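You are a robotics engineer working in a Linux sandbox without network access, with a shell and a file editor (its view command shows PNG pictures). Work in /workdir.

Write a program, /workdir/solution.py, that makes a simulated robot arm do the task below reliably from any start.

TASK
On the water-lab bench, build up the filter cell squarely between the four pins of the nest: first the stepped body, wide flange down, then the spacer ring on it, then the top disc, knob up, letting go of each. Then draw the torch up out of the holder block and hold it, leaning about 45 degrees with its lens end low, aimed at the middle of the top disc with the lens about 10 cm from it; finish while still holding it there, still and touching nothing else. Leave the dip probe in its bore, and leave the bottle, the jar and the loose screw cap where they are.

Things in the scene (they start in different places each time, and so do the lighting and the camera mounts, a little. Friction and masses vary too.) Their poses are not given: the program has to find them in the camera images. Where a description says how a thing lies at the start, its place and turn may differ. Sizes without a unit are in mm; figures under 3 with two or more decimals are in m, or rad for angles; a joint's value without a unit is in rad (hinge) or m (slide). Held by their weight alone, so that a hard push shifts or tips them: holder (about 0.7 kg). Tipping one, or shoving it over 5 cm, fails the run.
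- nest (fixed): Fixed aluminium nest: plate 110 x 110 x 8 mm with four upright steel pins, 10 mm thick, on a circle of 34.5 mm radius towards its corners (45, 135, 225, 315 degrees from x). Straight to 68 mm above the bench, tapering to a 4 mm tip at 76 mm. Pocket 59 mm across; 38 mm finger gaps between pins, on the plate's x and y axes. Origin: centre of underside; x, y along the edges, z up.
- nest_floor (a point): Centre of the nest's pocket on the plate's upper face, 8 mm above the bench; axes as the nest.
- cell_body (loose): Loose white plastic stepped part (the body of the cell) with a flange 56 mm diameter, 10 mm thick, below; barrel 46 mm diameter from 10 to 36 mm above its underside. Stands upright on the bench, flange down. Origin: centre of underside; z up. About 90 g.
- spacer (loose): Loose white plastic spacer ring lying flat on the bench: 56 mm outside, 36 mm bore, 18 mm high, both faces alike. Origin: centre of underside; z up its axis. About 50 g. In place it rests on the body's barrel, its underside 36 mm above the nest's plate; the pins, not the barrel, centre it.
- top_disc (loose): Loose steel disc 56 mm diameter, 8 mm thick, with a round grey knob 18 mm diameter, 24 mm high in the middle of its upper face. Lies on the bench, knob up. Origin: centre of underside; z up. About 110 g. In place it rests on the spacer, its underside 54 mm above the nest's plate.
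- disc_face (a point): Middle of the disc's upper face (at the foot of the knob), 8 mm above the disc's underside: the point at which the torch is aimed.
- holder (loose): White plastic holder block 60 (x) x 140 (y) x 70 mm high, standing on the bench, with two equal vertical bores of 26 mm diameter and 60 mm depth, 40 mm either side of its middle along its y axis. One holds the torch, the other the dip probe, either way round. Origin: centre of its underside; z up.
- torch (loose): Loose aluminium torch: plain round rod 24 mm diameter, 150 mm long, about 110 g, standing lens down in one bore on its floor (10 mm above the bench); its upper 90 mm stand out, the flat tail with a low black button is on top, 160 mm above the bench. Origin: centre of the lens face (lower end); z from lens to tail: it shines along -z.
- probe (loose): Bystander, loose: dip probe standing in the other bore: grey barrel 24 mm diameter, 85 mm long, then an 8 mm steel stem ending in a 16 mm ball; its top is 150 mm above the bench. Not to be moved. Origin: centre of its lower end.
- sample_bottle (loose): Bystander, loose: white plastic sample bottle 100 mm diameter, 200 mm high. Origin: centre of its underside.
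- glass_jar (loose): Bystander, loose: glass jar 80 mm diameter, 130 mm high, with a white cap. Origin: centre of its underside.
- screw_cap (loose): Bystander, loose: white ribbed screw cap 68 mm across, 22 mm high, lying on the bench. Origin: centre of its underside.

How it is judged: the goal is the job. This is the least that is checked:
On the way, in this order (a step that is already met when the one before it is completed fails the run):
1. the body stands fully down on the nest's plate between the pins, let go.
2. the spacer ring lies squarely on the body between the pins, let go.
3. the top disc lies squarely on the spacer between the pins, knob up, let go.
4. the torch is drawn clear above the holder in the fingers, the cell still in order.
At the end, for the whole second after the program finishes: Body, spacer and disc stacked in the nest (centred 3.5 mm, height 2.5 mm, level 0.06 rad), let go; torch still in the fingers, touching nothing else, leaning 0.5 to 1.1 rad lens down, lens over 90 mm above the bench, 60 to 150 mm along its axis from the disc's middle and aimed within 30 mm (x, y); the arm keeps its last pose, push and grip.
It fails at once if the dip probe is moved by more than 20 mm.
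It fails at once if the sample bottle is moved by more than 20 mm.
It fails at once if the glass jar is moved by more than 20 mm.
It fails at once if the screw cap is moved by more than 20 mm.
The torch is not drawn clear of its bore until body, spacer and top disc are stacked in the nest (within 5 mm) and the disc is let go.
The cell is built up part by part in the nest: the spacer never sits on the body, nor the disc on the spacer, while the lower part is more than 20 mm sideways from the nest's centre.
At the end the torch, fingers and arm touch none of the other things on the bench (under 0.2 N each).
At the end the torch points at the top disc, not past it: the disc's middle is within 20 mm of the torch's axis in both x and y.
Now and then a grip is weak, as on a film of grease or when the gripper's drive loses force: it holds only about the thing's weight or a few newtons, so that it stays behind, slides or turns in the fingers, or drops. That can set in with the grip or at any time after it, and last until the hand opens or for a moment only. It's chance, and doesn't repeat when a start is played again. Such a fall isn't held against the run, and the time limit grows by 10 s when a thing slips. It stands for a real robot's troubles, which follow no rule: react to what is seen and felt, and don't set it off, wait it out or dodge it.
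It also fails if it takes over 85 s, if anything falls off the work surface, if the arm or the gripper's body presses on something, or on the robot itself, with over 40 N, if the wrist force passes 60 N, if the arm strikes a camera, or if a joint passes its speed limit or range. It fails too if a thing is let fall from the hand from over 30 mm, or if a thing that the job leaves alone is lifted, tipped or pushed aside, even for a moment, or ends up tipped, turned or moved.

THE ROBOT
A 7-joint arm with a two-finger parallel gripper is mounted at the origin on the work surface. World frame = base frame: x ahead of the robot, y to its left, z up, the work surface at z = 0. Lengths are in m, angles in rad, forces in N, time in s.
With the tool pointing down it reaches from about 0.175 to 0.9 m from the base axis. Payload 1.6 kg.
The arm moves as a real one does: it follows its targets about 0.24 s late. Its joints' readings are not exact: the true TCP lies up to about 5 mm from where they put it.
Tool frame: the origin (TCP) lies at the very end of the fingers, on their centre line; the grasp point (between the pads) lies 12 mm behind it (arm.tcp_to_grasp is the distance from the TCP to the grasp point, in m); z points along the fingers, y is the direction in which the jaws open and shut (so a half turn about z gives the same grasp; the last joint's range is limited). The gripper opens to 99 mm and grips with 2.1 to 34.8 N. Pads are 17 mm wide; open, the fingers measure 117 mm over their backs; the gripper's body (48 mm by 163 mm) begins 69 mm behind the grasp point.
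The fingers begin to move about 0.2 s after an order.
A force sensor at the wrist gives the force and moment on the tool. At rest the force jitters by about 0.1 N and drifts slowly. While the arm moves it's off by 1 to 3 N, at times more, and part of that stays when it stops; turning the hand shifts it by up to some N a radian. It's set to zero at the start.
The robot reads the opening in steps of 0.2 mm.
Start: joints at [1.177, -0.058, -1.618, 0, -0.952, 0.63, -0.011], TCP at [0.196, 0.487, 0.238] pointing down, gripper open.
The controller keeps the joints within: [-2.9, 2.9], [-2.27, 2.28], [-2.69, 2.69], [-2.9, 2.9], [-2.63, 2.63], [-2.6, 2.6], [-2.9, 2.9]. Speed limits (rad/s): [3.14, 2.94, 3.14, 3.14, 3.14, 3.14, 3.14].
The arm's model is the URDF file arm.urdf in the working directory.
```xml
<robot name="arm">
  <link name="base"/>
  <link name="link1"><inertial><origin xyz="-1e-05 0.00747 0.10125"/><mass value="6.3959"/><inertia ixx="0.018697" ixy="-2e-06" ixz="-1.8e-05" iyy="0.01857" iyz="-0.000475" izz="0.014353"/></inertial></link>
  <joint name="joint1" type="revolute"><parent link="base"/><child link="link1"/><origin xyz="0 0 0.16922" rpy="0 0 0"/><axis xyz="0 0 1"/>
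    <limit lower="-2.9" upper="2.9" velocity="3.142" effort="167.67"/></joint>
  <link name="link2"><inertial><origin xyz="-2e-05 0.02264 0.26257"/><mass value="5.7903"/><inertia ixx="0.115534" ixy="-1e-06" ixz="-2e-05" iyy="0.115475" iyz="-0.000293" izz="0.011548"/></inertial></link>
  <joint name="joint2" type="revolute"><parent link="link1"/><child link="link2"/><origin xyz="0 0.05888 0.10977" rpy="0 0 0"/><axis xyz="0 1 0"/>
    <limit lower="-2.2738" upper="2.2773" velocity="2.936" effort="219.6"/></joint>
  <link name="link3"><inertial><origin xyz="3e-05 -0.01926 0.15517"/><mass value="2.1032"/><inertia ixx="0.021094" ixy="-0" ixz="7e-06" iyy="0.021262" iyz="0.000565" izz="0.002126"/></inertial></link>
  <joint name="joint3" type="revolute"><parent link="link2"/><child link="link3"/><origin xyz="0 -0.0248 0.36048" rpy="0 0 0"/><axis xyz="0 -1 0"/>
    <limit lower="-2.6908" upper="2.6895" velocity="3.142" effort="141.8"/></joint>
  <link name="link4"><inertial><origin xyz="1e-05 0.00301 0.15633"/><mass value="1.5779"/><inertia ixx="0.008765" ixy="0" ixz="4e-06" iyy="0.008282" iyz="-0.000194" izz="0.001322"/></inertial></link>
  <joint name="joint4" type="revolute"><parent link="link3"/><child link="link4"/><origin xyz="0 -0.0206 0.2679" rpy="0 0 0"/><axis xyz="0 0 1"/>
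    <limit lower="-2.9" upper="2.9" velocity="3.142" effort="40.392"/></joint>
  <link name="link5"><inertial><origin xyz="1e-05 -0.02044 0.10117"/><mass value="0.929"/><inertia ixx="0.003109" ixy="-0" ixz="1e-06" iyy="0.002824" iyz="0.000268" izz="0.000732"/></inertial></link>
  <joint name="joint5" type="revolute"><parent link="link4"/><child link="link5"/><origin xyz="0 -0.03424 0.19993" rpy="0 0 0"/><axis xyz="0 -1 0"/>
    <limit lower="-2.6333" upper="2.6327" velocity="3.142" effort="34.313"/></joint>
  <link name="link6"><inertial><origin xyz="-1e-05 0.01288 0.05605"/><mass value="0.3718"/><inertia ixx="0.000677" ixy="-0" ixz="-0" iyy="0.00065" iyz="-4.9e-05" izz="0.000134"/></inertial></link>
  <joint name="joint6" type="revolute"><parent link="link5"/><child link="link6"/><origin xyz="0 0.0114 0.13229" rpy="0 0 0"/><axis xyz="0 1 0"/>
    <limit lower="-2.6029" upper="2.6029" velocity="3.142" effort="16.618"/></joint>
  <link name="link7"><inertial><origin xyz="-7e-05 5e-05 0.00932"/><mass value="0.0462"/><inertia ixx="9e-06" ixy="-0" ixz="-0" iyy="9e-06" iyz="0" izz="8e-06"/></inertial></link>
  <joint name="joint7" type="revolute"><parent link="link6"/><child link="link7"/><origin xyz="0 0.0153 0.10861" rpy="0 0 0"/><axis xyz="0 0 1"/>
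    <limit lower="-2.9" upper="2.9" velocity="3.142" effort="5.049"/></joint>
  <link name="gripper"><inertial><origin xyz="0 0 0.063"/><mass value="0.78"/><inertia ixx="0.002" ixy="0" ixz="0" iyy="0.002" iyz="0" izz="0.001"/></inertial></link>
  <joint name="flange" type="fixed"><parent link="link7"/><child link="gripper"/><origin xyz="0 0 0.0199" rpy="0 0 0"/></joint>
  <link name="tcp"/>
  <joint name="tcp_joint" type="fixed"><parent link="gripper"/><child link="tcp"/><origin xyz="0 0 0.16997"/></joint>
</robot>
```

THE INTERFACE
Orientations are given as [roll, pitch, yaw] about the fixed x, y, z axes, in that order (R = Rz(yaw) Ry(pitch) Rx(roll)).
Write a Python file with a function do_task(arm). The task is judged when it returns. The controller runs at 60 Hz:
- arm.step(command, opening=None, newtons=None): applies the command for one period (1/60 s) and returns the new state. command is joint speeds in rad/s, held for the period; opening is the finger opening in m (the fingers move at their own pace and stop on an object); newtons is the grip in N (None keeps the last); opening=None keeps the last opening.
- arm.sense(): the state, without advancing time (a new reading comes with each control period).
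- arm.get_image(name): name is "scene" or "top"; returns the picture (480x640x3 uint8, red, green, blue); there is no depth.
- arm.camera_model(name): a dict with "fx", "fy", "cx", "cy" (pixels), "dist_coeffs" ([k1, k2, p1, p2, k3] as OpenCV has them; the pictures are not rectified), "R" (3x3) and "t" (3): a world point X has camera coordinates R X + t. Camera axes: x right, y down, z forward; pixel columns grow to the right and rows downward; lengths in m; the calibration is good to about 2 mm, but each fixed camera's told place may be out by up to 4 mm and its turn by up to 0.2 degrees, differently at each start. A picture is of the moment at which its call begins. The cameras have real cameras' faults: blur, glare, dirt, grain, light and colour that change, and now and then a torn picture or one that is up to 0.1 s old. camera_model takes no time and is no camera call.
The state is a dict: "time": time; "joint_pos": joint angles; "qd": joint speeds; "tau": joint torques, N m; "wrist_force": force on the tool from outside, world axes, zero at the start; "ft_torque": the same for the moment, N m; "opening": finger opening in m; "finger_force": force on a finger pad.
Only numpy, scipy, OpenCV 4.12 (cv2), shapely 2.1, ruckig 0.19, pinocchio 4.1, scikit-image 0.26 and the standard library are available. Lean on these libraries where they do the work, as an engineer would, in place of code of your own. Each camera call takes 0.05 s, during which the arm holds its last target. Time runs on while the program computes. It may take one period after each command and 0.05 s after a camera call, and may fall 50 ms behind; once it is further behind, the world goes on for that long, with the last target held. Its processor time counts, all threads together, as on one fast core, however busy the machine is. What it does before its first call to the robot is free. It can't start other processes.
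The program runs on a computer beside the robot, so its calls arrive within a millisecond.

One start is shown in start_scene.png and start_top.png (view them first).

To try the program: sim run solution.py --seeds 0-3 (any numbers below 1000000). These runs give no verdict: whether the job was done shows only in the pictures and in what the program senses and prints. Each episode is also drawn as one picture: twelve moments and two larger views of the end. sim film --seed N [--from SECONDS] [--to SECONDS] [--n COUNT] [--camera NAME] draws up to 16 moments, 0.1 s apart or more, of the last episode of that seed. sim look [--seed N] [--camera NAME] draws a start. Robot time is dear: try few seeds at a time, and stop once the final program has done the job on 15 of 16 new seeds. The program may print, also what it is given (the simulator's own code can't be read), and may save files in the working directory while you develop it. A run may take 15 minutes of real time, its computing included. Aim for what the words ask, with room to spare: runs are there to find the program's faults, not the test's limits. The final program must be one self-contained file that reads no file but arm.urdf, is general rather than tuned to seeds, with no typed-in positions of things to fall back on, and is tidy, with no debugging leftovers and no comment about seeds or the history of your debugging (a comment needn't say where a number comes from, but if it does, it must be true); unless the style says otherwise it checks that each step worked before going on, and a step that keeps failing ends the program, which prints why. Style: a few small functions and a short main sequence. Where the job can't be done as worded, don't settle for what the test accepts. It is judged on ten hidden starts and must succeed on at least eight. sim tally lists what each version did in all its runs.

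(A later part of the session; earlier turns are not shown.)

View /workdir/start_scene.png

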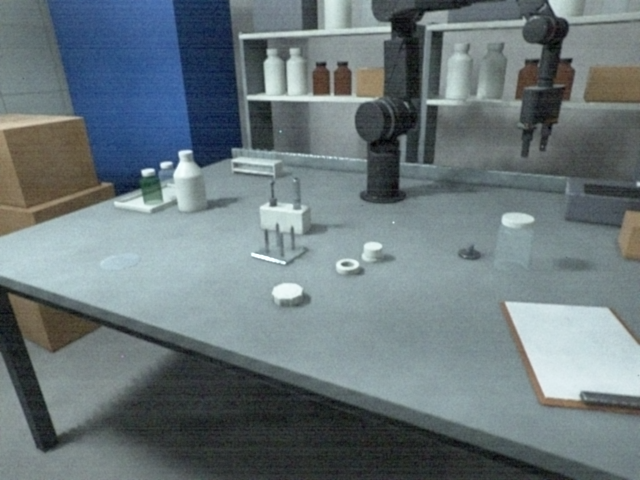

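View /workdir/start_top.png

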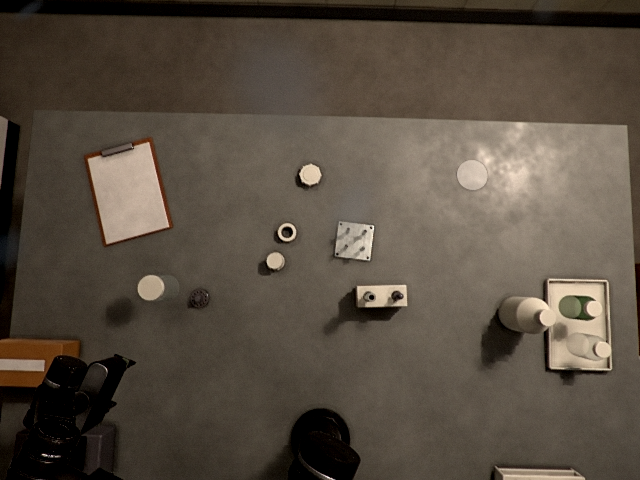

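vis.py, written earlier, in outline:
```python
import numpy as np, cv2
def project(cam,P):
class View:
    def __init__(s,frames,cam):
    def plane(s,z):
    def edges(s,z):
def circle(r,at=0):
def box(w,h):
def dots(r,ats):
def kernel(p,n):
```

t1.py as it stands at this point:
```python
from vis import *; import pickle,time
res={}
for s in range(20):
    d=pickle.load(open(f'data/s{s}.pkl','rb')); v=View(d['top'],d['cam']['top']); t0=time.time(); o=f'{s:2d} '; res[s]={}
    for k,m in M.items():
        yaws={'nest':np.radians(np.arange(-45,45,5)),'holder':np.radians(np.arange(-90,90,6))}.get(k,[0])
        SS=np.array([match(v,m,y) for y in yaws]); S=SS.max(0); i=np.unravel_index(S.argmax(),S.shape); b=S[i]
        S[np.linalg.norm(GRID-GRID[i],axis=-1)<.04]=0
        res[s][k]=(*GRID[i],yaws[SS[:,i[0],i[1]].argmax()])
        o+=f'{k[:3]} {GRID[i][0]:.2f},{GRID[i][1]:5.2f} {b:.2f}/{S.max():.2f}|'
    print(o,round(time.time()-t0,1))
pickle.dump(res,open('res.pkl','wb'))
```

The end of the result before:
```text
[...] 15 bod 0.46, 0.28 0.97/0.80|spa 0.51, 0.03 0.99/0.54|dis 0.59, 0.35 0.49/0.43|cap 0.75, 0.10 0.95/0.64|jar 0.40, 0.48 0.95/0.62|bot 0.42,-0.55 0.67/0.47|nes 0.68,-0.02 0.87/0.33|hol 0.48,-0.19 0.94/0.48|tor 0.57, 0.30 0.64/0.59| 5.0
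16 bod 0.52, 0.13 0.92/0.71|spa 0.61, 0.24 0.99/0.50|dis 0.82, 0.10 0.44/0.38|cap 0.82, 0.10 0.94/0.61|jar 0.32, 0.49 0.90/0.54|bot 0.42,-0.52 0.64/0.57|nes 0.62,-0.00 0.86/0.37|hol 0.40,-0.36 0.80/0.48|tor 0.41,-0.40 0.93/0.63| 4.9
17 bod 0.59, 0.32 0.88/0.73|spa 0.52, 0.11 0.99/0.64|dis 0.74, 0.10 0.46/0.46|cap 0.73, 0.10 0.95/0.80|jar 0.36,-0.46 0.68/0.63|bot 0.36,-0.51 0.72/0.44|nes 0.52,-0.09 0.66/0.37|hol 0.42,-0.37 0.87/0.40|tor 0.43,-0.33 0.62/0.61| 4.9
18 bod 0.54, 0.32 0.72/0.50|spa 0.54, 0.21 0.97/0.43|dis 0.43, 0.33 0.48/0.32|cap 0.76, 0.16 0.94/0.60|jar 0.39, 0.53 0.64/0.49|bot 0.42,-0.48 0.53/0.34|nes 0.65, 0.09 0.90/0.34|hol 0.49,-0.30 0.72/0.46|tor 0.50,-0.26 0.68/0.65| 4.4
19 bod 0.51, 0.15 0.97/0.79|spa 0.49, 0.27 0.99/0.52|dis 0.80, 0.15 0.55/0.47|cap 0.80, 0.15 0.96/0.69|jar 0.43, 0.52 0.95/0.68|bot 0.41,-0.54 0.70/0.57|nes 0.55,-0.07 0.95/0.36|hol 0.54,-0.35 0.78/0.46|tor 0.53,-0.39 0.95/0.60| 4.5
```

```bash
cd /workdir; cat > t2.py <<'E'
from vis import *; import pickle,time
res=pickle.load(open('res.pkl','rb'))
good=dict(disc=[1,3,6,8,10,11,12,13,14,15,18],jar=[3,4,5,6,7,8,10,11,12,14,15,16,18,19],torch=[0,1,4,6,7,8,9,10,12,13,14,16,17,18,19])
rows=[]
for cam in ('top','scene'):
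  row=[]
  for k,z,h in [('disc',.008,.04),('nest',.008,.08),('holder',.07,.08),('torch',.16,.04),('jar',.13,.08),('bottle',.2,.16)]:
    acc=[]
    for s in good.get(k,range(20)):
        d=pickle.load(open(f'data/s{s}.pkl','rb')); v=View(d[cam],d['cam'][cam]); x,y,a=res[s][k]
        t=np.linspace(-h,h,300); A,B=np.meshgrid(t,t,indexing='ij')
        if cam=='top':
            p=(A+1j*B)*np.exp(1j*a)+x+1j*y; P=np.dstack([p.real,p.imag,A*0+z])
        else:
            c=-v.cam['R'].T@v.cam['t']; n=(c[0]-x)+1j*(c[1]-y); n/=abs(n); p=x+1j*y+1j*n*B; P=np.dstack([p.real,p.imag,z*.7-A])
        im=cv2.remap(v.gray,project(v.cam,P).astype(np.float32),None,cv2.INTER_CUBIC); acc.append((im-im.mean())/im.std())
    im=np.mean(acc,0); row.append(np.clip(128+50*im,0,255).astype(np.uint8))
  rows.append(np.hstack(row))
row=[]
for s in (1,8,12,13,14,15):
    d=pickle.load(open(f'data/s{s}.pkl','rb')); v=View(d['top'],d['cam']['top']); x,y,a=res[s]['disc']
    t=np.linspace(-.04,.04,300); A,B=np.meshgrid(t,t,indexing='ij')
    im=cv2.remap(v.gray,project(v.cam,np.dstack([A+x,B+y,A*0+.008])).astype(np.float32),None,cv2.INTER_CUBIC)
    row.append(np.clip(128+50*(im-im.mean())/im.std(),0,255).astype(np.uint8))
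rows.append(np.hstack(row))
cv2.imwrite('pics/z.png',np.vstack(rows))
for k in res[0]:
    a=np.array([res[s][k] for s in good.get(k,range(20))]); print(k,a.min(0).round(2),a.max(0).round(2))
E
python3 t2.py
```

View /workdir/pics/z.png

```text
body [0.38 0.09 0.  ] [0.61 0.38 0.  ]
spacer [0.36 0.03 0.  ] [0.68 0.37 0.  ]
disc [0.38 0.08 0.  ] [0.59 0.38 0.  ]
cap [0.72 0.05 0.  ] [0.82 0.17 0.  ]
jar [0.32 0.46 0.  ] [0.45 0.55 0.  ]
bottle [ 0.36 -0.56  0.  ] [ 0.5  -0.48  0.  ]
nest [ 0.47 -0.15 -0.52] [0.69 0.09 0.44]
holder [ 0.4  -0.39 -0.42] [ 0.68 -0.16  0.31]
torch [ 0.41 -0.4   0.  ] [ 0.67 -0.12  0.  ]
```

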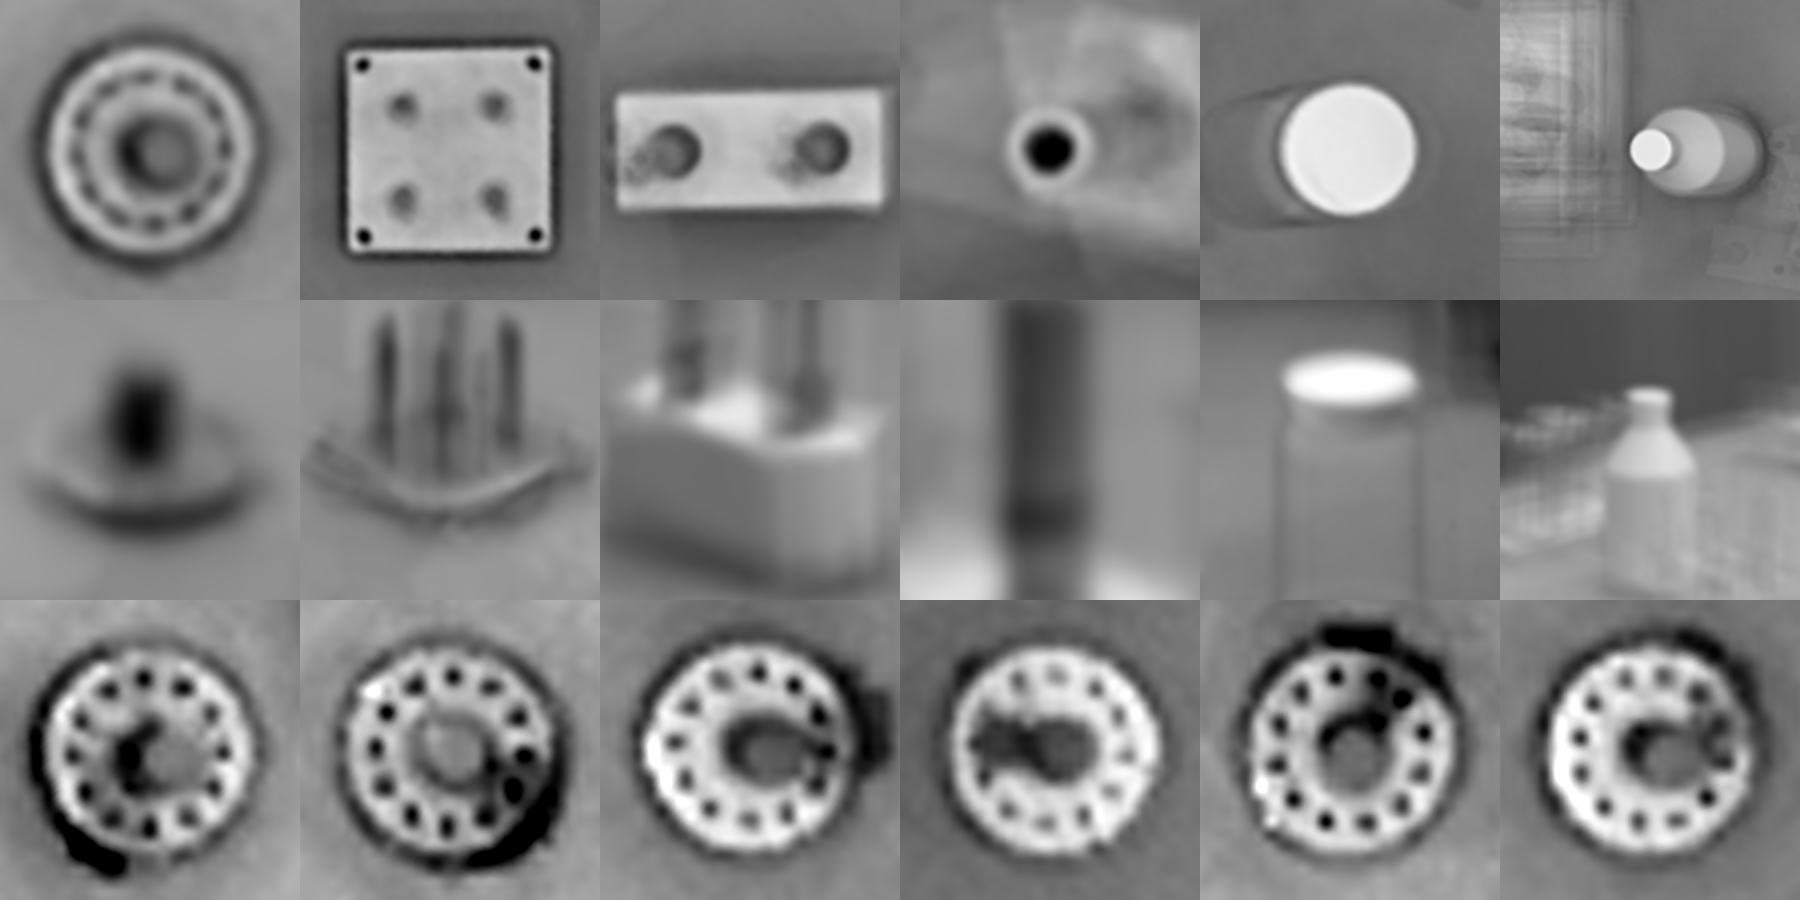

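```bash
cd /workdir; cat > vis.py <<'E'
import numpy as np, cv2
from scipy import ndimage

CELL = 0.002
BENCH = (0.55 + 0j, 0.36, 0.64)


def circles(radius, centres=(0,), count=48):
    normals = np.exp(2j * np.pi * np.arange(count) / count)
    return np.concatenate([c + radius * normals for c in centres]), np.tile(normals, len(centres))


def rectangle(w, h):
    t = np.linspace(-0.45, 0.45, 30)
    points = [w / 2 + 1j * h * t, -w / 2 + 1j * h * t, 0.5j * h + w * t, -0.5j * h + w * t]
    return np.concatenate(points), np.repeat([1, -1, 1j, -1j], len(t))

LIGHT, DARK, EITHER = -1, 1, 0
HOLES = 0.020 * np.exp(2j * np.pi * np.arange(12) / 12)
SCREWS = 0.046 * np.array([1 + 1j, 1 - 1j, -1 + 1j, -1 - 1j])
LOOKS = dict(
    body=[(0.036, circles(0.023), LIGHT, 2), (0.010, circles(0.028), EITHER, 1)],
    spacer=[(0.018, circles(0.028), LIGHT, 1), (0.018, circles(0.018), DARK, 1)],
    disc=[(0.008, circles(0.028), EITHER, 1), (0.008, circles(0.003, HOLES, 8), DARK, 2), (0.032, circles(0.009), EITHER, .3)],
    cap=[(0.022, circles(0.033), LIGHT, 1)],
    jar=[(0.130, circles(0.0355), LIGHT, 1)],
    bottle=[(0.200, circles(0.022), LIGHT, 1), (0.130, circles(0.050), EITHER, 1), (0.0, circles(0.050), EITHER, 1)],
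    nest=[(0.008, rectangle(0.11, 0.11), EITHER, 1), (0.008, circles(0.004, SCREWS, 12), DARK, 1)],
    holder=[(0.070, rectangle(0.06, 0.14), LIGHT, 2), (0.070, circles(0.013, (0.04j, -0.04j)), DARK, 1)],
    torch=[(0.160, circles(0.0065), DARK, 2), (0.160, circles(0.012), LIGHT, 1)],
)
TURNS = dict(disc=np.radians(np.arange(0, 30, 7.5)), nest=np.radians(np.arange(-45, 45, 7.5)),
             holder=np.radians(np.arange(-90, 90, 7.5)))


class View:
    def __init__(self, frames, cam):
        self.cam = cam
        self.gray = np.mean(frames, axis=(0, 3), dtype=np.float32)
        self.shift = 0j
        self.cache = {}

    def plane(self, z, window):
        centre, hx, hy = window
        corner = centre + self.shift - hx - 1j * hy
        c = self.cam
        H = c["R"] @ [[0, CELL, corner.real], [CELL, 0, corner.imag], [0, 0, z]] + np.outer(c["t"], [0, 0, 1])
        K = np.array([[c["fx"], 0, c["cx"]], [0, c["fy"], c["cy"]], [0, 0, 1]])
        size = (round(2 * hy / CELL) + 1, round(2 * hx / CELL) + 1)
        maps = cv2.initUndistortRectifyMap(K, c["dist_coeffs"], np.linalg.inv(H), np.eye(3), size, cv2.CV_32FC1)
        return cv2.remap(self.gray, *maps, cv2.INTER_CUBIC, borderMode=cv2.BORDER_REPLICATE)

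    def edges(self, z, window):
        key = z, window, self.shift
        if key not in self.cache:
            im = cv2.GaussianBlur(self.plane(z, window), (0, 0), 0.7)
            g = cv2.Sobel(im, -1, 0, 1, scale=1 / 8) + 1j * cv2.Sobel(im, -1, 1, 0, scale=1 / 8)
            size = np.abs(g)
            self.cache[key] = g / np.sqrt(size ** 2 + (3 * np.median(size[::4, ::4]) + 1) ** 2)
        return self.cache[key]

    def match(self, look, yaw, window):
        score, turn = 0, np.exp(1j * yaw)
        for z, (points, normals), shade, weight in look:
            field = self.edges(z, window)
            field, wanted = (field, shade * normals * turn) if shade else (field ** 2, (normals * turn) ** 2)
            k = kernel(points * turn, wanted)
            score = score + weight * (cv2.filter2D(field.real, -1, k.real) + cv2.filter2D(field.imag, -1, k.imag))
        return score / sum(edge[3] for edge in look)


def kernel(points, values):
    half = int(np.abs(points).max() / CELL) + 2
    cells = np.arange(-half, half + 1)[:, None]
    rows, cols = (np.clip(1 - abs(cells - p / CELL), 0, 1) for p in (points.real, points.imag))
    return (rows * values) @ cols.T / len(points)

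def places(window):
    centre,hx,hy=window
    nx,ny=round(2*hx/CELL)+1,round(2*hy/CELL)+1
    return centre-hx-1j*hy+CELL*(np.arange(nx)[:,None]+1j*np.arange(ny))
E
cat > t1.py <<'E'
from vis import *; import pickle,time
cv2.setNumThreads(1)
res={}
G=places(BENCH)
for s in range(20):
    d=pickle.load(open(f'data/s{s}.pkl','rb')); v=View(d['top'],d['cam']['top']); w=View(d['scene'],d['cam']['scene']); t0=time.process_time(); o=f'{s:2d} '; res[s]={}
    free=np.ones(G.shape,bool)
    for k in ['nest','holder','spacer','cap','body','disc','bottle','jar']:
        m=LOOKS[k];yaws=TURNS.get(k,[0])
        SS=np.array([v.match(m,y,BENCH) for y in yaws]); S=SS.max(0)*free; 
        if k not in('nest','holder'):
            mm=[e for e in m if len(e[1][0])==48]
            W=ndimage.maximum_filter(w.match(mm,0,BENCH),11)*free
        else: W=S
        T=S+W
        i=np.unravel_index(T.argmax(),S.shape); far=abs(G-G[i])>.04
        res[s][k]=(G[i],yaws[SS[:,i[0],i[1]].argmax()])
        o+=f'{k[:3]} {G[i].real:.2f},{G[i].imag:5.2f} {S[i]*100:.0f}/{S[far].max()*100:.0f} {W[i]*100:.0f}/{W[far].max()*100:.0f}|'
        free&=abs(G-G[i])>(.08 if k in('nest','holder') else .05)
    c,a=res[s]['holder']; S=ndimage.maximum_filter(v.match(LOOKS['torch'],0,BENCH),5)
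    o+=str([round(float(S.flat[abs(G-c-e*.04j*np.exp(1j*a)).argmin()]),2) for e in(1,-1)])
    print(o,round(time.process_time()-t0,1))
pickle.dump(res,open('res.pkl','wb'))
E
OMP_NUM_THREADS=1 python3 t1.py
```

```text
 0 nes 0.53,-0.15 74/35 74/35|hol 0.62,-0.30 91/42 91/42|spa 0.51, 0.09 99/67 96/47|cap 0.81, 0.10 96/63 97/60|bod 0.52, 0.26 89/71 81/45|dis 0.62, 0.19 50/24 54/72|bot 0.48,-0.48 78/36 34/28|jar 0.42, 0.48 99/71 96/60|[0.8, 0.48] 3.6
 1 nes 0.50,-0.06 54/32 54/32|hol 0.47,-0.34 85/38 85/38|spa 0.63, 0.31 99/59 98/49|cap 0.78, 0.11 96/59 98/67|bod 0.49, 0.22 90/74 71/53|dis 0.53, 0.37 67/19 47/69|bot 0.43,-0.50 74/33 27/35|jar 0.41, 0.49 98/57 92/64|[0.4, 0.93] 3.6
 2 nes 0.61,-0.08 87/29 87/29|hol 0.53,-0.25 77/42 77/42|spa 0.63, 0.31 99/63 98/44|cap 0.82, 0.13 96/57 97/66|bod 0.49, 0.30 88/62 77/47|dis 0.49, 0.07 59/21 55/67|bot 0.39,-0.48 75/32 38/26|jar 0.42, 0.50 99/67 96/68|[0.4, 0.6] 4.1
 3 nes 0.47, 0.03 58/36 58/36|hol 0.45,-0.18 87/43 87/43|spa 0.57, 0.31 99/34 97/43|cap 0.74, 0.07 96/67 95/62|bod 0.60, 0.15 86/53 80/57|dis 0.50, 0.16 70/20 41/63|bot 0.40,-0.56 68/35 45/39|jar 0.40, 0.53 99/61 91/72|[0.3, 0.55] 3.8
 4 nes 0.56, 0.06 80/31 80/31|hol 0.66,-0.20 90/40 90/40|spa 0.55, 0.22 99/59 94/54|cap 0.74, 0.05 97/64 97/74|bod 0.44, 0.20 79/76 68/49|dis 0.42, 0.38 57/24 49/64|bot 0.39,-0.49 69/28 34/38|jar 0.37, 0.50 98/46 94/63|[0.47, 0.95] 3.7
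 5 nes 0.68, 0.01 63/34 63/34|hol 0.48,-0.19 86/42 86/42|spa 0.41, 0.25 99/55 96/38|cap 0.79, 0.16 96/58 97/67|bod 0.53, 0.22 87/69 75/44|dis 0.51, 0.30 72/22 58/69|bot 0.46,-0.53 70/29 36/33|jar 0.35, 0.51 95/62 96/58|[0.65, 0.5] 4.1
 6 nes 0.54, 0.07 88/31 88/31|hol 0.52,-0.23 77/39 77/39|spa 0.59, 0.35 99/52 96/49|cap 0.80, 0.11 94/58 96/78|bod 0.44, 0.17 93/71 66/42|dis 0.55, 0.27 53/20 51/60|bot 0.41,-0.52 65/28 37/28|jar 0.39, 0.49 95/49 91/62|[0.29, 0.83] 3.8
 7 nes 0.52,-0.08 89/38 89/38|hol 0.54,-0.33 80/40 80/40|spa 0.55, 0.34 99/61 97/52|cap 0.81, 0.08 96/61 97/66|bod 0.61, 0.12 91/74 78/48|dis 0.42, 0.28 65/20 58/61|bot 0.46,-0.52 68/32 43/32|jar 0.40, 0.47 99/61 84/65|[0.45, 0.78] 3.7
 8 nes 0.57, 0.01 88/35 88/35|hol 0.43,-0.35 77/43 77/43|spa 0.64, 0.15 99/36 98/28|cap 0.75, 0.06 96/54 92/64|bod 0.42, 0.30 95/50 71/56|dis 0.44, 0.12 74/23 8/69|bot 0.45,-0.55 67/28 37/38|jar 0.37, 0.53 98/42 93/64|[0.18, 0.83] 3.9
 9 nes 0.54, 0.00 88/29 88/29|hol 0.50,-0.39 72/42 72/42|spa 0.36, 0.37 72/35 98/43|cap 0.75, 0.08 94/44 98/63|bod 0.51, 0.24 64/50 78/54|dis 0.61, 0.28 62/25 50/71|bot 0.38,-0.48 54/29 33/30|jar 0.34, 0.48 33/50 96/69|[0.82, 0.27] 4.1
10 nes 0.48, 0.02 64/32 64/32|hol 0.54,-0.16 89/46 89/46|spa 0.59, 0.19 99/63 93/44|cap 0.74, 0.12 96/61 97/81|bod 0.38, 0.38 85/79 67/54|dis 0.45, 0.19 68/21 34/54|bot 0.40,-0.50 77/36 36/37|jar 0.36, 0.49 98/66 95/64|[0.67, 0.48] 3.5
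11 nes 0.47,-0.08 51/35 51/35|hol 0.53,-0.36 60/38 60/38|spa 0.53, 0.05 98/41 97/45|cap 0.76, 0.10 94/54 95/64|bod 0.60, 0.27 83/40 70/61|dis 0.38, 0.19 63/19 43/61|bot 0.40,-0.56 50/27 38/33|jar 0.41, 0.46 96/51 68/61|[0.47, 0.42] 3.3
12 nes 0.51,-0.04 47/35 47/35|hol 0.66,-0.18 86/45 86/45|spa 0.57, 0.27 99/42 97/46|cap 0.72, 0.17 97/52 98/62|bod 0.55, 0.09 95/63 75/50|dis 0.54, 0.38 69/23 38/63|bot 0.47,-0.54 55/29 43/43|jar 0.38, 0.55 97/58 89/72|[0.26, 0.8] 3.6
13 nes 0.69,-0.11 85/31 85/31|hol 0.49,-0.26 86/39 86/39|spa 0.39, 0.34 99/57 97/39|cap 0.82, 0.15 96/64 97/69|bod 0.55, 0.26 86/68 84/53|dis 0.47, 0.22 71/21 31/63|bot 0.46,-0.53 67/28 41/39|jar 0.36, 0.51 98/57 96/67|[0.66, 0.27] 4.1
14 nes 0.51,-0.15 80/34 80/34|hol 0.68,-0.19 82/39 82/39|spa 0.68, 0.18 99/55 98/42|cap 0.81, 0.11 96/54 97/65|bod 0.53, 0.29 93/66 77/44|dis 0.56, 0.08 75/22 45/61|bot 0.50,-0.48 65/26 34/41|jar 0.45, 0.46 99/49 90/66|[0.71, 0.49] 4.0
15 nes 0.68,-0.02 46/32 46/32|hol 0.48,-0.19 89/38 89/38|spa 0.51, 0.03 99/44 97/46|cap 0.75, 0.10 97/54 98/68|bod 0.46, 0.28 97/55 75/49|dis 0.59, 0.35 72/21 35/68|bot 0.42,-0.55 65/31 33/43|jar 0.40, 0.48 98/53 90/70|[0.57, 0.34] 4.1
16 nes 0.62,-0.00 84/32 84/32|hol 0.40,-0.36 80/40 80/40|spa 0.61, 0.24 90/42 97/49|cap 0.82, 0.10 96/50 96/77|bod 0.52, 0.13 92/70 74/72|dis 0.38, 0.35 57/21 21/67|bot 0.42,-0.52 58/29 33/48|jar 0.32, 0.49 94/43 85/77|[0.28, 0.92] 4.1
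17 nes 0.52,-0.09 91/33 91/33|hol 0.42,-0.37 90/41 90/41|spa 0.52, 0.11 99/66 96/42|cap 0.73, 0.10 96/63 96/56|bod 0.59, 0.31 88/73 78/54|dis 0.45, 0.17 67/27 39/62|bot 0.36,-0.51 72/31 33/28|jar 0.36, 0.52 99/63 90/58|[0.64, 0.14] 4.1
18 nes 0.65, 0.09 85/33 85/33|hol 0.49,-0.30 66/35 66/35|spa 0.54, 0.21 97/37 97/45|cap 0.76, 0.16 94/54 97/64|bod 0.54, 0.32 71/50 63/57|dis 0.43, 0.33 62/19 38/51|bot 0.42,-0.48 57/25 31/36|jar 0.39, 0.54 87/51 85/62|[0.71, 0.41] 4.1
19 nes 0.55,-0.07 69/33 69/33|hol 0.54,-0.36 78/45 78/45|spa 0.49, 0.27 99/39 98/46|cap 0.80, 0.15 97/58 98/59|bod 0.51, 0.15 97/76 79/47|dis 0.44, 0.36 67/26 54/70|bot 0.41,-0.54 67/27 42/36|jar 0.43, 0.52 99/59 95/69|[0.35, 0.94] 4.1
```

```bash
cd /workdir; cat > exp1.py <<'E'
import sys; sys.path.insert(0,'/workdir')
from vis import *
import pinocchio as pin, pickle
from scipy.spatial.transform import Rotation as Rot
model=pin.buildModelFromUrdf('/workdir/arm.urdf'); data=model.createData(); TCP=model.getFrameId('tcp')
def fk(q):
    pin.framesForwardKinematics(model,data,q); return data.oMf[TCP].copy()
POST=np.array([0,0,0,0,1,1.5,0])
def ik(q,p,R,n=2):
    for _ in range(n):
        J=pin.computeFrameJacobian(model,data,q,TCP,pin.LOCAL_WORLD_ALIGNED); T=fk(q)
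        e=np.r_[p-T.translation,pin.log3(R@T.rotation.T),-POST@q]
        q=q+np.linalg.solve(np.vstack([J,POST]),e)
    return q
def down(yaw): return Rot.from_euler('xyz',[np.pi,0,yaw]).as_matrix()
L=[];marks=[]
def do_task(arm):
    s=arm.sense(); q=s['joint_pos'].copy(); T=fk(q); p=T.translation.copy(); R=T.rotation.copy()
    print(p,Rot.from_matrix(R).as_euler('xyz'))
    def tick(pp,RR,o=None,n=None):
        nonlocal q,s,p,R
        qn=ik(q,pp,RR); s=arm.step((qn-q)*60,o,n); q=qn;p=pp;R=RR
        L.append(np.r_[s['time'],p,fk(s['joint_pos']).translation,s['wrist_force'],s['ft_torque'],s['opening'],s['finger_force'],q,s['joint_pos']])
    def move(p1,R1,T):
        p0,R0=p.copy(),R.copy(); w=pin.log3(R1@R0.T); n=int(T*60)
        for i in range(1,n+1):
            u=i/n; u=u**3*(10-15*u+6*u*u); tick(p0+u*(np.array(p1)-p0),pin.exp3(u*w)@R0)
    def hold(T,o=None,n=None):
        for i in range(int(T*60)): tick(p,R,o,n)
    def mark(m): marks.append((s['time'],m)); print(m,round(s['time'],2),(fk(s['joint_pos']).translation*1000).round(1),(p*1000).round(1),s['wrist_force'].round(2),round(s['opening']*1000,1),round(s['finger_force'],1))
    v=View([arm.get_image('top') for i in range(5)],arm.camera_model('top'))
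    yaws=np.radians(np.arange(-45,45,4)); SS=np.array([v.match(LOOKS['nest'],y,BENCH) for y in yaws]); k,i,j=np.unravel_index(SS.argmax(),SS.shape)
    c=places(BENCH)[i,j]; a=yaws[k]; print(c,a); hold(.1); mark('seen')
    y0=Rot.from_matrix(R).as_euler('xyz')[2]
    def near(y,ref): return ref+(y-ref+np.pi/2)%np.pi-np.pi/2
    base=y0-1.177+np.angle(c)
    ya=near(a+np.pi/4,base); yb=near(a-np.pi/4,base)
    move([c.real,c.imag,.2],down(ya),2); move([c.real,c.imag,.1],down(ya),.8); hold(.6); mark('above')
    move([c.real,c.imag,.05],down(ya),1); hold(.6); mark('down')
    for y in (ya,yb,ya):
        if y is not ya or marks[-1][1]!='down':
            move([p[0],p[1],.09],R,.6); move(p,down(y),1.2); move([p[0],p[1],.05],R,.6);hold(.5)
        f0=s['wrist_force'].copy(); mark('pre')
        hold(1.0,.07,2.1); mark('closed'); f=(s['wrist_force']-f0)@R[:,1]; d=np.sign(f)*(s['opening']-.079)/2; print(f,d)
        hold(.5,.099); move(p+d*R[:,1],R,.3)
    move([p[0],p[1],.018],R,.6); hold(.5); f0=s['wrist_force'].copy(); mark('pre z')
    while (s['wrist_force']-f0)[2]<3 and p[2]>-.002: tick(p-[0,0,.01/60],R)
    mark('touch'); hold(.6); mark('held'); move(p+[0,0,.1],R,1); hold(1,0,20); mark('shut'); hold(1,.099)
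    np.save('/workdir/data/exp1.npy',L)
E
sim run exp1.py --seeds 0 --film; cat > plot.py <<'E'
import numpy as np,cv2,sys
def plot(t,groups,fn,W=1800,H=190):
    ims=[]
    for name,Y in groups:
        Y=np.atleast_2d(np.array(Y).T); im=np.full((H,W,3),255,np.uint8); lo,hi=Y.min(),Y.max()+1e-9
        X=(t-t[0])/(t[-1]-t[0])*(W-80)+70
        for s in np.arange(np.ceil(t[0]),t[-1],1 if t[-1]-t[0]<40 else 2):
            x=int(np.interp(s,t,X)); cv2.line(im,(x,0),(x,H),(225,225,225)); cv2.putText(im,'%g'%s,(x,H-2),0,.4,(0,0,0))
        for g in np.linspace(lo,hi,5):
            y=int(H-15-(g-lo)/(hi-lo)*(H-30)); cv2.line(im,(70,y),(W,y),(235,235,235)); cv2.putText(im,'%.3g'%g,(0,y+4),0,.45,(0,0,0))
        for y,c in zip(Y,[(0,0,220),(0,160,0),(220,0,0),(0,0,0),(200,0,200),(0,170,220),(120,120,120)]):
            cv2.polylines(im,[np.c_[X,H-15-(y-lo)/(hi-lo)*(H-30)].astype(np.int32)],False,c,1,cv2.LINE_AA)
        cv2.putText(im,name,(80,14),0,.5,(0,0,0)); ims.append(im)
    cv2.imwrite(fn,np.vstack(ims))
if __name__=='__main__':
    L=np.load(sys.argv[1]); 
    if len(sys.argv)>2: L=L[(L[:,0]>float(sys.argv[2]))&(L[:,0]<float(sys.argv[3]))]
    plot(L[:,0],[('z',L[:,[3,6]]*1e3),('err',np.clip((L[:,4:7]-L[:,1:4])*1e3,-5,5)),('F',L[:,7:10]),('M',L[:,10:13]),('open',L[:,13]*1e3),('ff',L[:,14])],'pics/p.png')
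E
python3 plot.py data/exp1.npy; ls pics
```

View /workdir/pics/p.png

```text
seed 0: ran (24.22 s, 0.74 s of it while the program computed)
  peaks (forces smoothed over 0.04 s; joint_speed as a share of its limit): {'wrist_N': 19.32, 'joint_speed': 0.71}
  printed:
    [0.19603567 0.48693063 0.23846896] [ 3.14152275e+00 -2.16752873e-04 -1.95363063e+00]
    (0.528-0.15000000000000002j) -0.5061454830783556
    seen 1.09 [196.  486.9 238.5] [196.  486.9 238.5] [-0.    0.07 -0.03] 99.1 0.0
    above 4.49 [ 528.3 -150.1  100.7] [ 528. -150.  100.] [ 4.54 -3.12 -0.14] 99.1 0.0
    down 6.09 [ 528.2 -150.1   50.2] [ 528. -150.   50.] [ 4.65 -3.19 -0.  ] 99.1 0.0
    pre 6.09 [ 528.2 -150.1   50.2] [ 528. -150.   50.] [ 4.65 -3.19 -0.  ] 99.1 0.0
    closed 7.09 [ 528.5 -151.5   50. ] [ 528. -150.   50.] [ 7.96 -6.48 -1.8 ] 79.5 2.1
    -4.083849667770727 -0.00026500000000000135
    pre 10.79 [ 528.4 -150.4   50.8] [ 528.1 -150.3   50. ] [  1.47 -12.25   0.26] 99.1 0.0
    closed 11.79 [ 530.1 -149.9   50.1] [ 528.1 -150.3   50. ] [ 5.55 -9.99 -1.74] 81.9 2.1
    4.544297877368724 0.001469999999999999
    pre 15.49 [ 529.8 -150.    50.8] [ 529.5 -149.8   50. ] [ 4.39 -3.35  0.2 ] 99.1 0.0
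    closed 16.49 [ 529.9 -150.7   50. ] [ 529.5 -149.8   50. ] [ 2.69 -8.15  1.39] 80.3 2.1
    -4.143326470607986 -0.0006265000000000021
    pre z 18.39 [ 530.  -150.5   18.6] [ 529.7 -150.5   18. ] [ 4.57 -3.33  0.3 ] 99.1 0.0
    touch 19.32 [ 529.8 -150.5   11. ] [ 529.7 -150.5    8.7] [ 3.67 -2.77  4.93] 99.1 2.8
    held 19.93 [ 529.8 -150.5   10.9] [ 529.7 -150.5    8.7] [-0.7   0.17 18.38] 99.1 9.1
    shut 21.93 [ 529.7 -150.5  108.6] [ 529.7 -150.5  108.7] [ 4.62 -3.07  0.01] 0.5 0.0
seed 0 drawn, picture: /workdir/pics/film_21_0.png
1 run
film_21_0.png
look_1.png
look_2.png
look_3.png
o0.png
o1.png
p.png
z.png
z2.png
```

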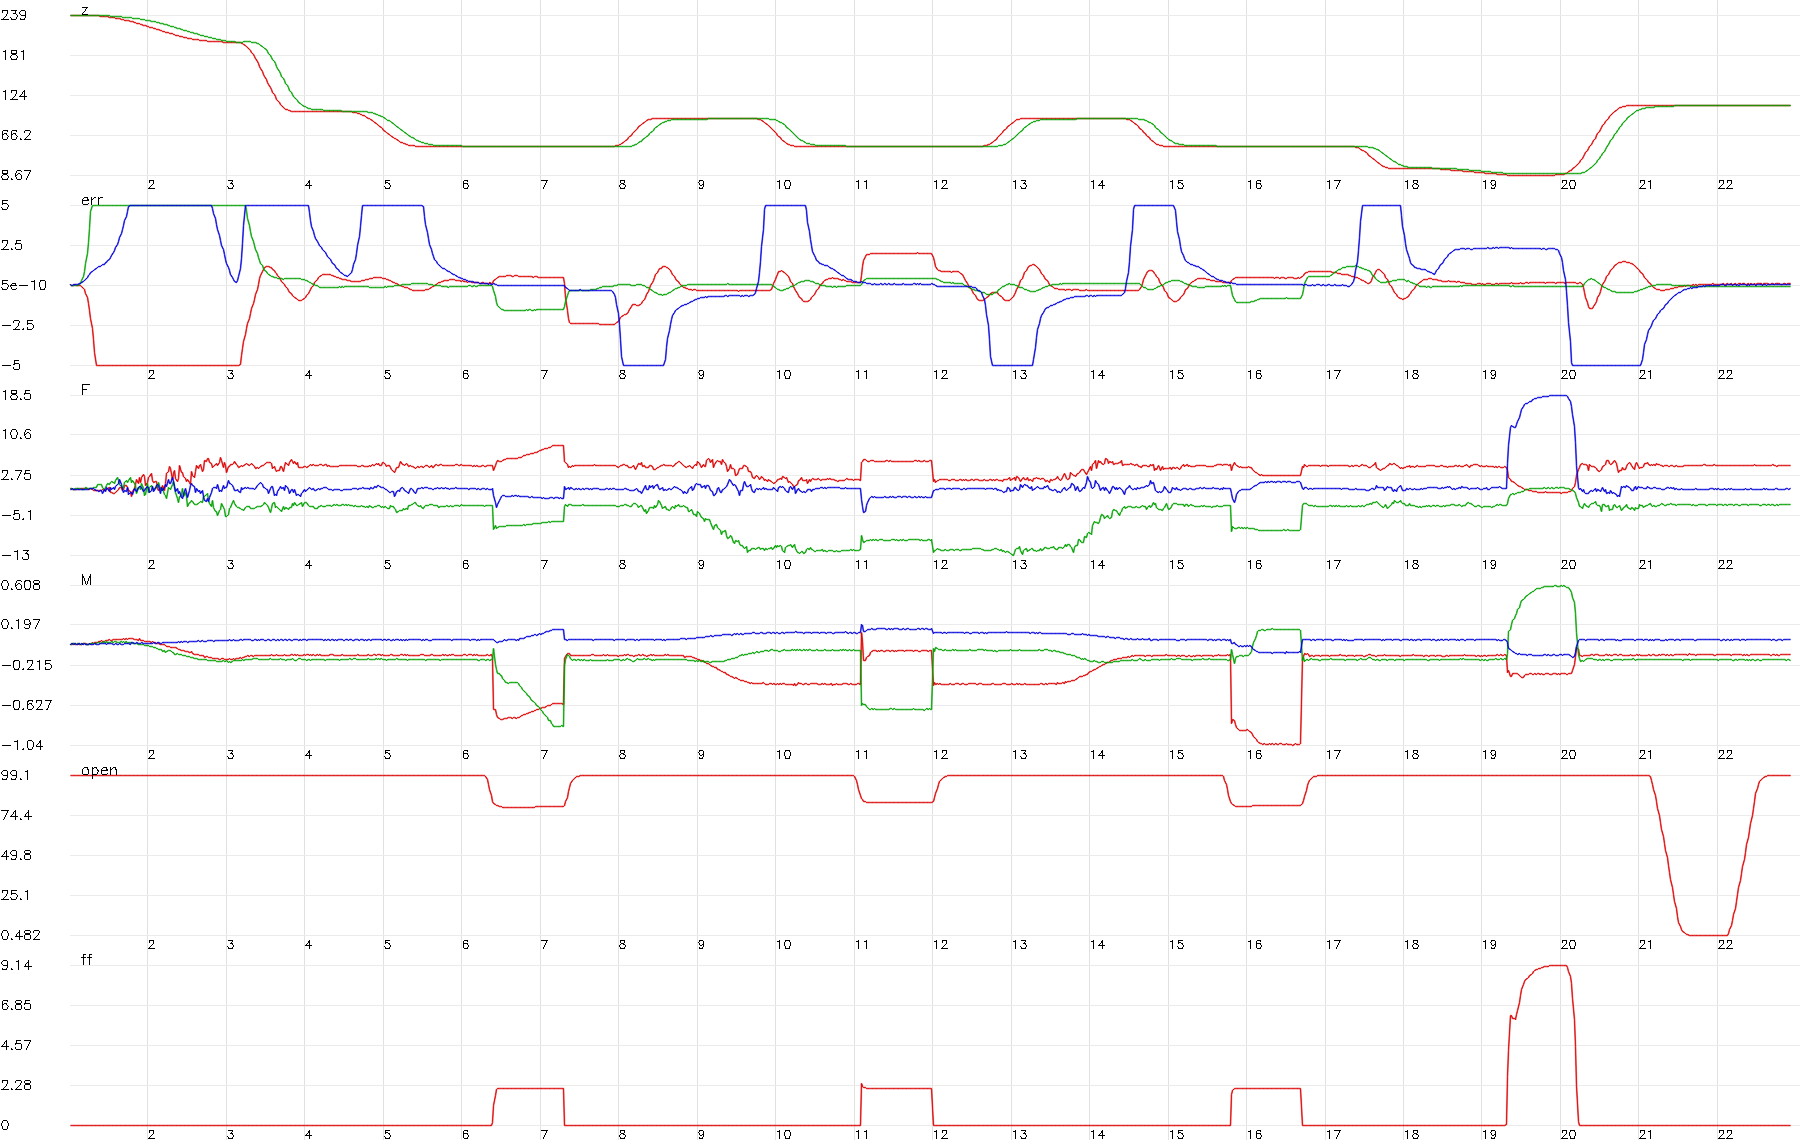

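View /workdir/pics/film_21_0.png

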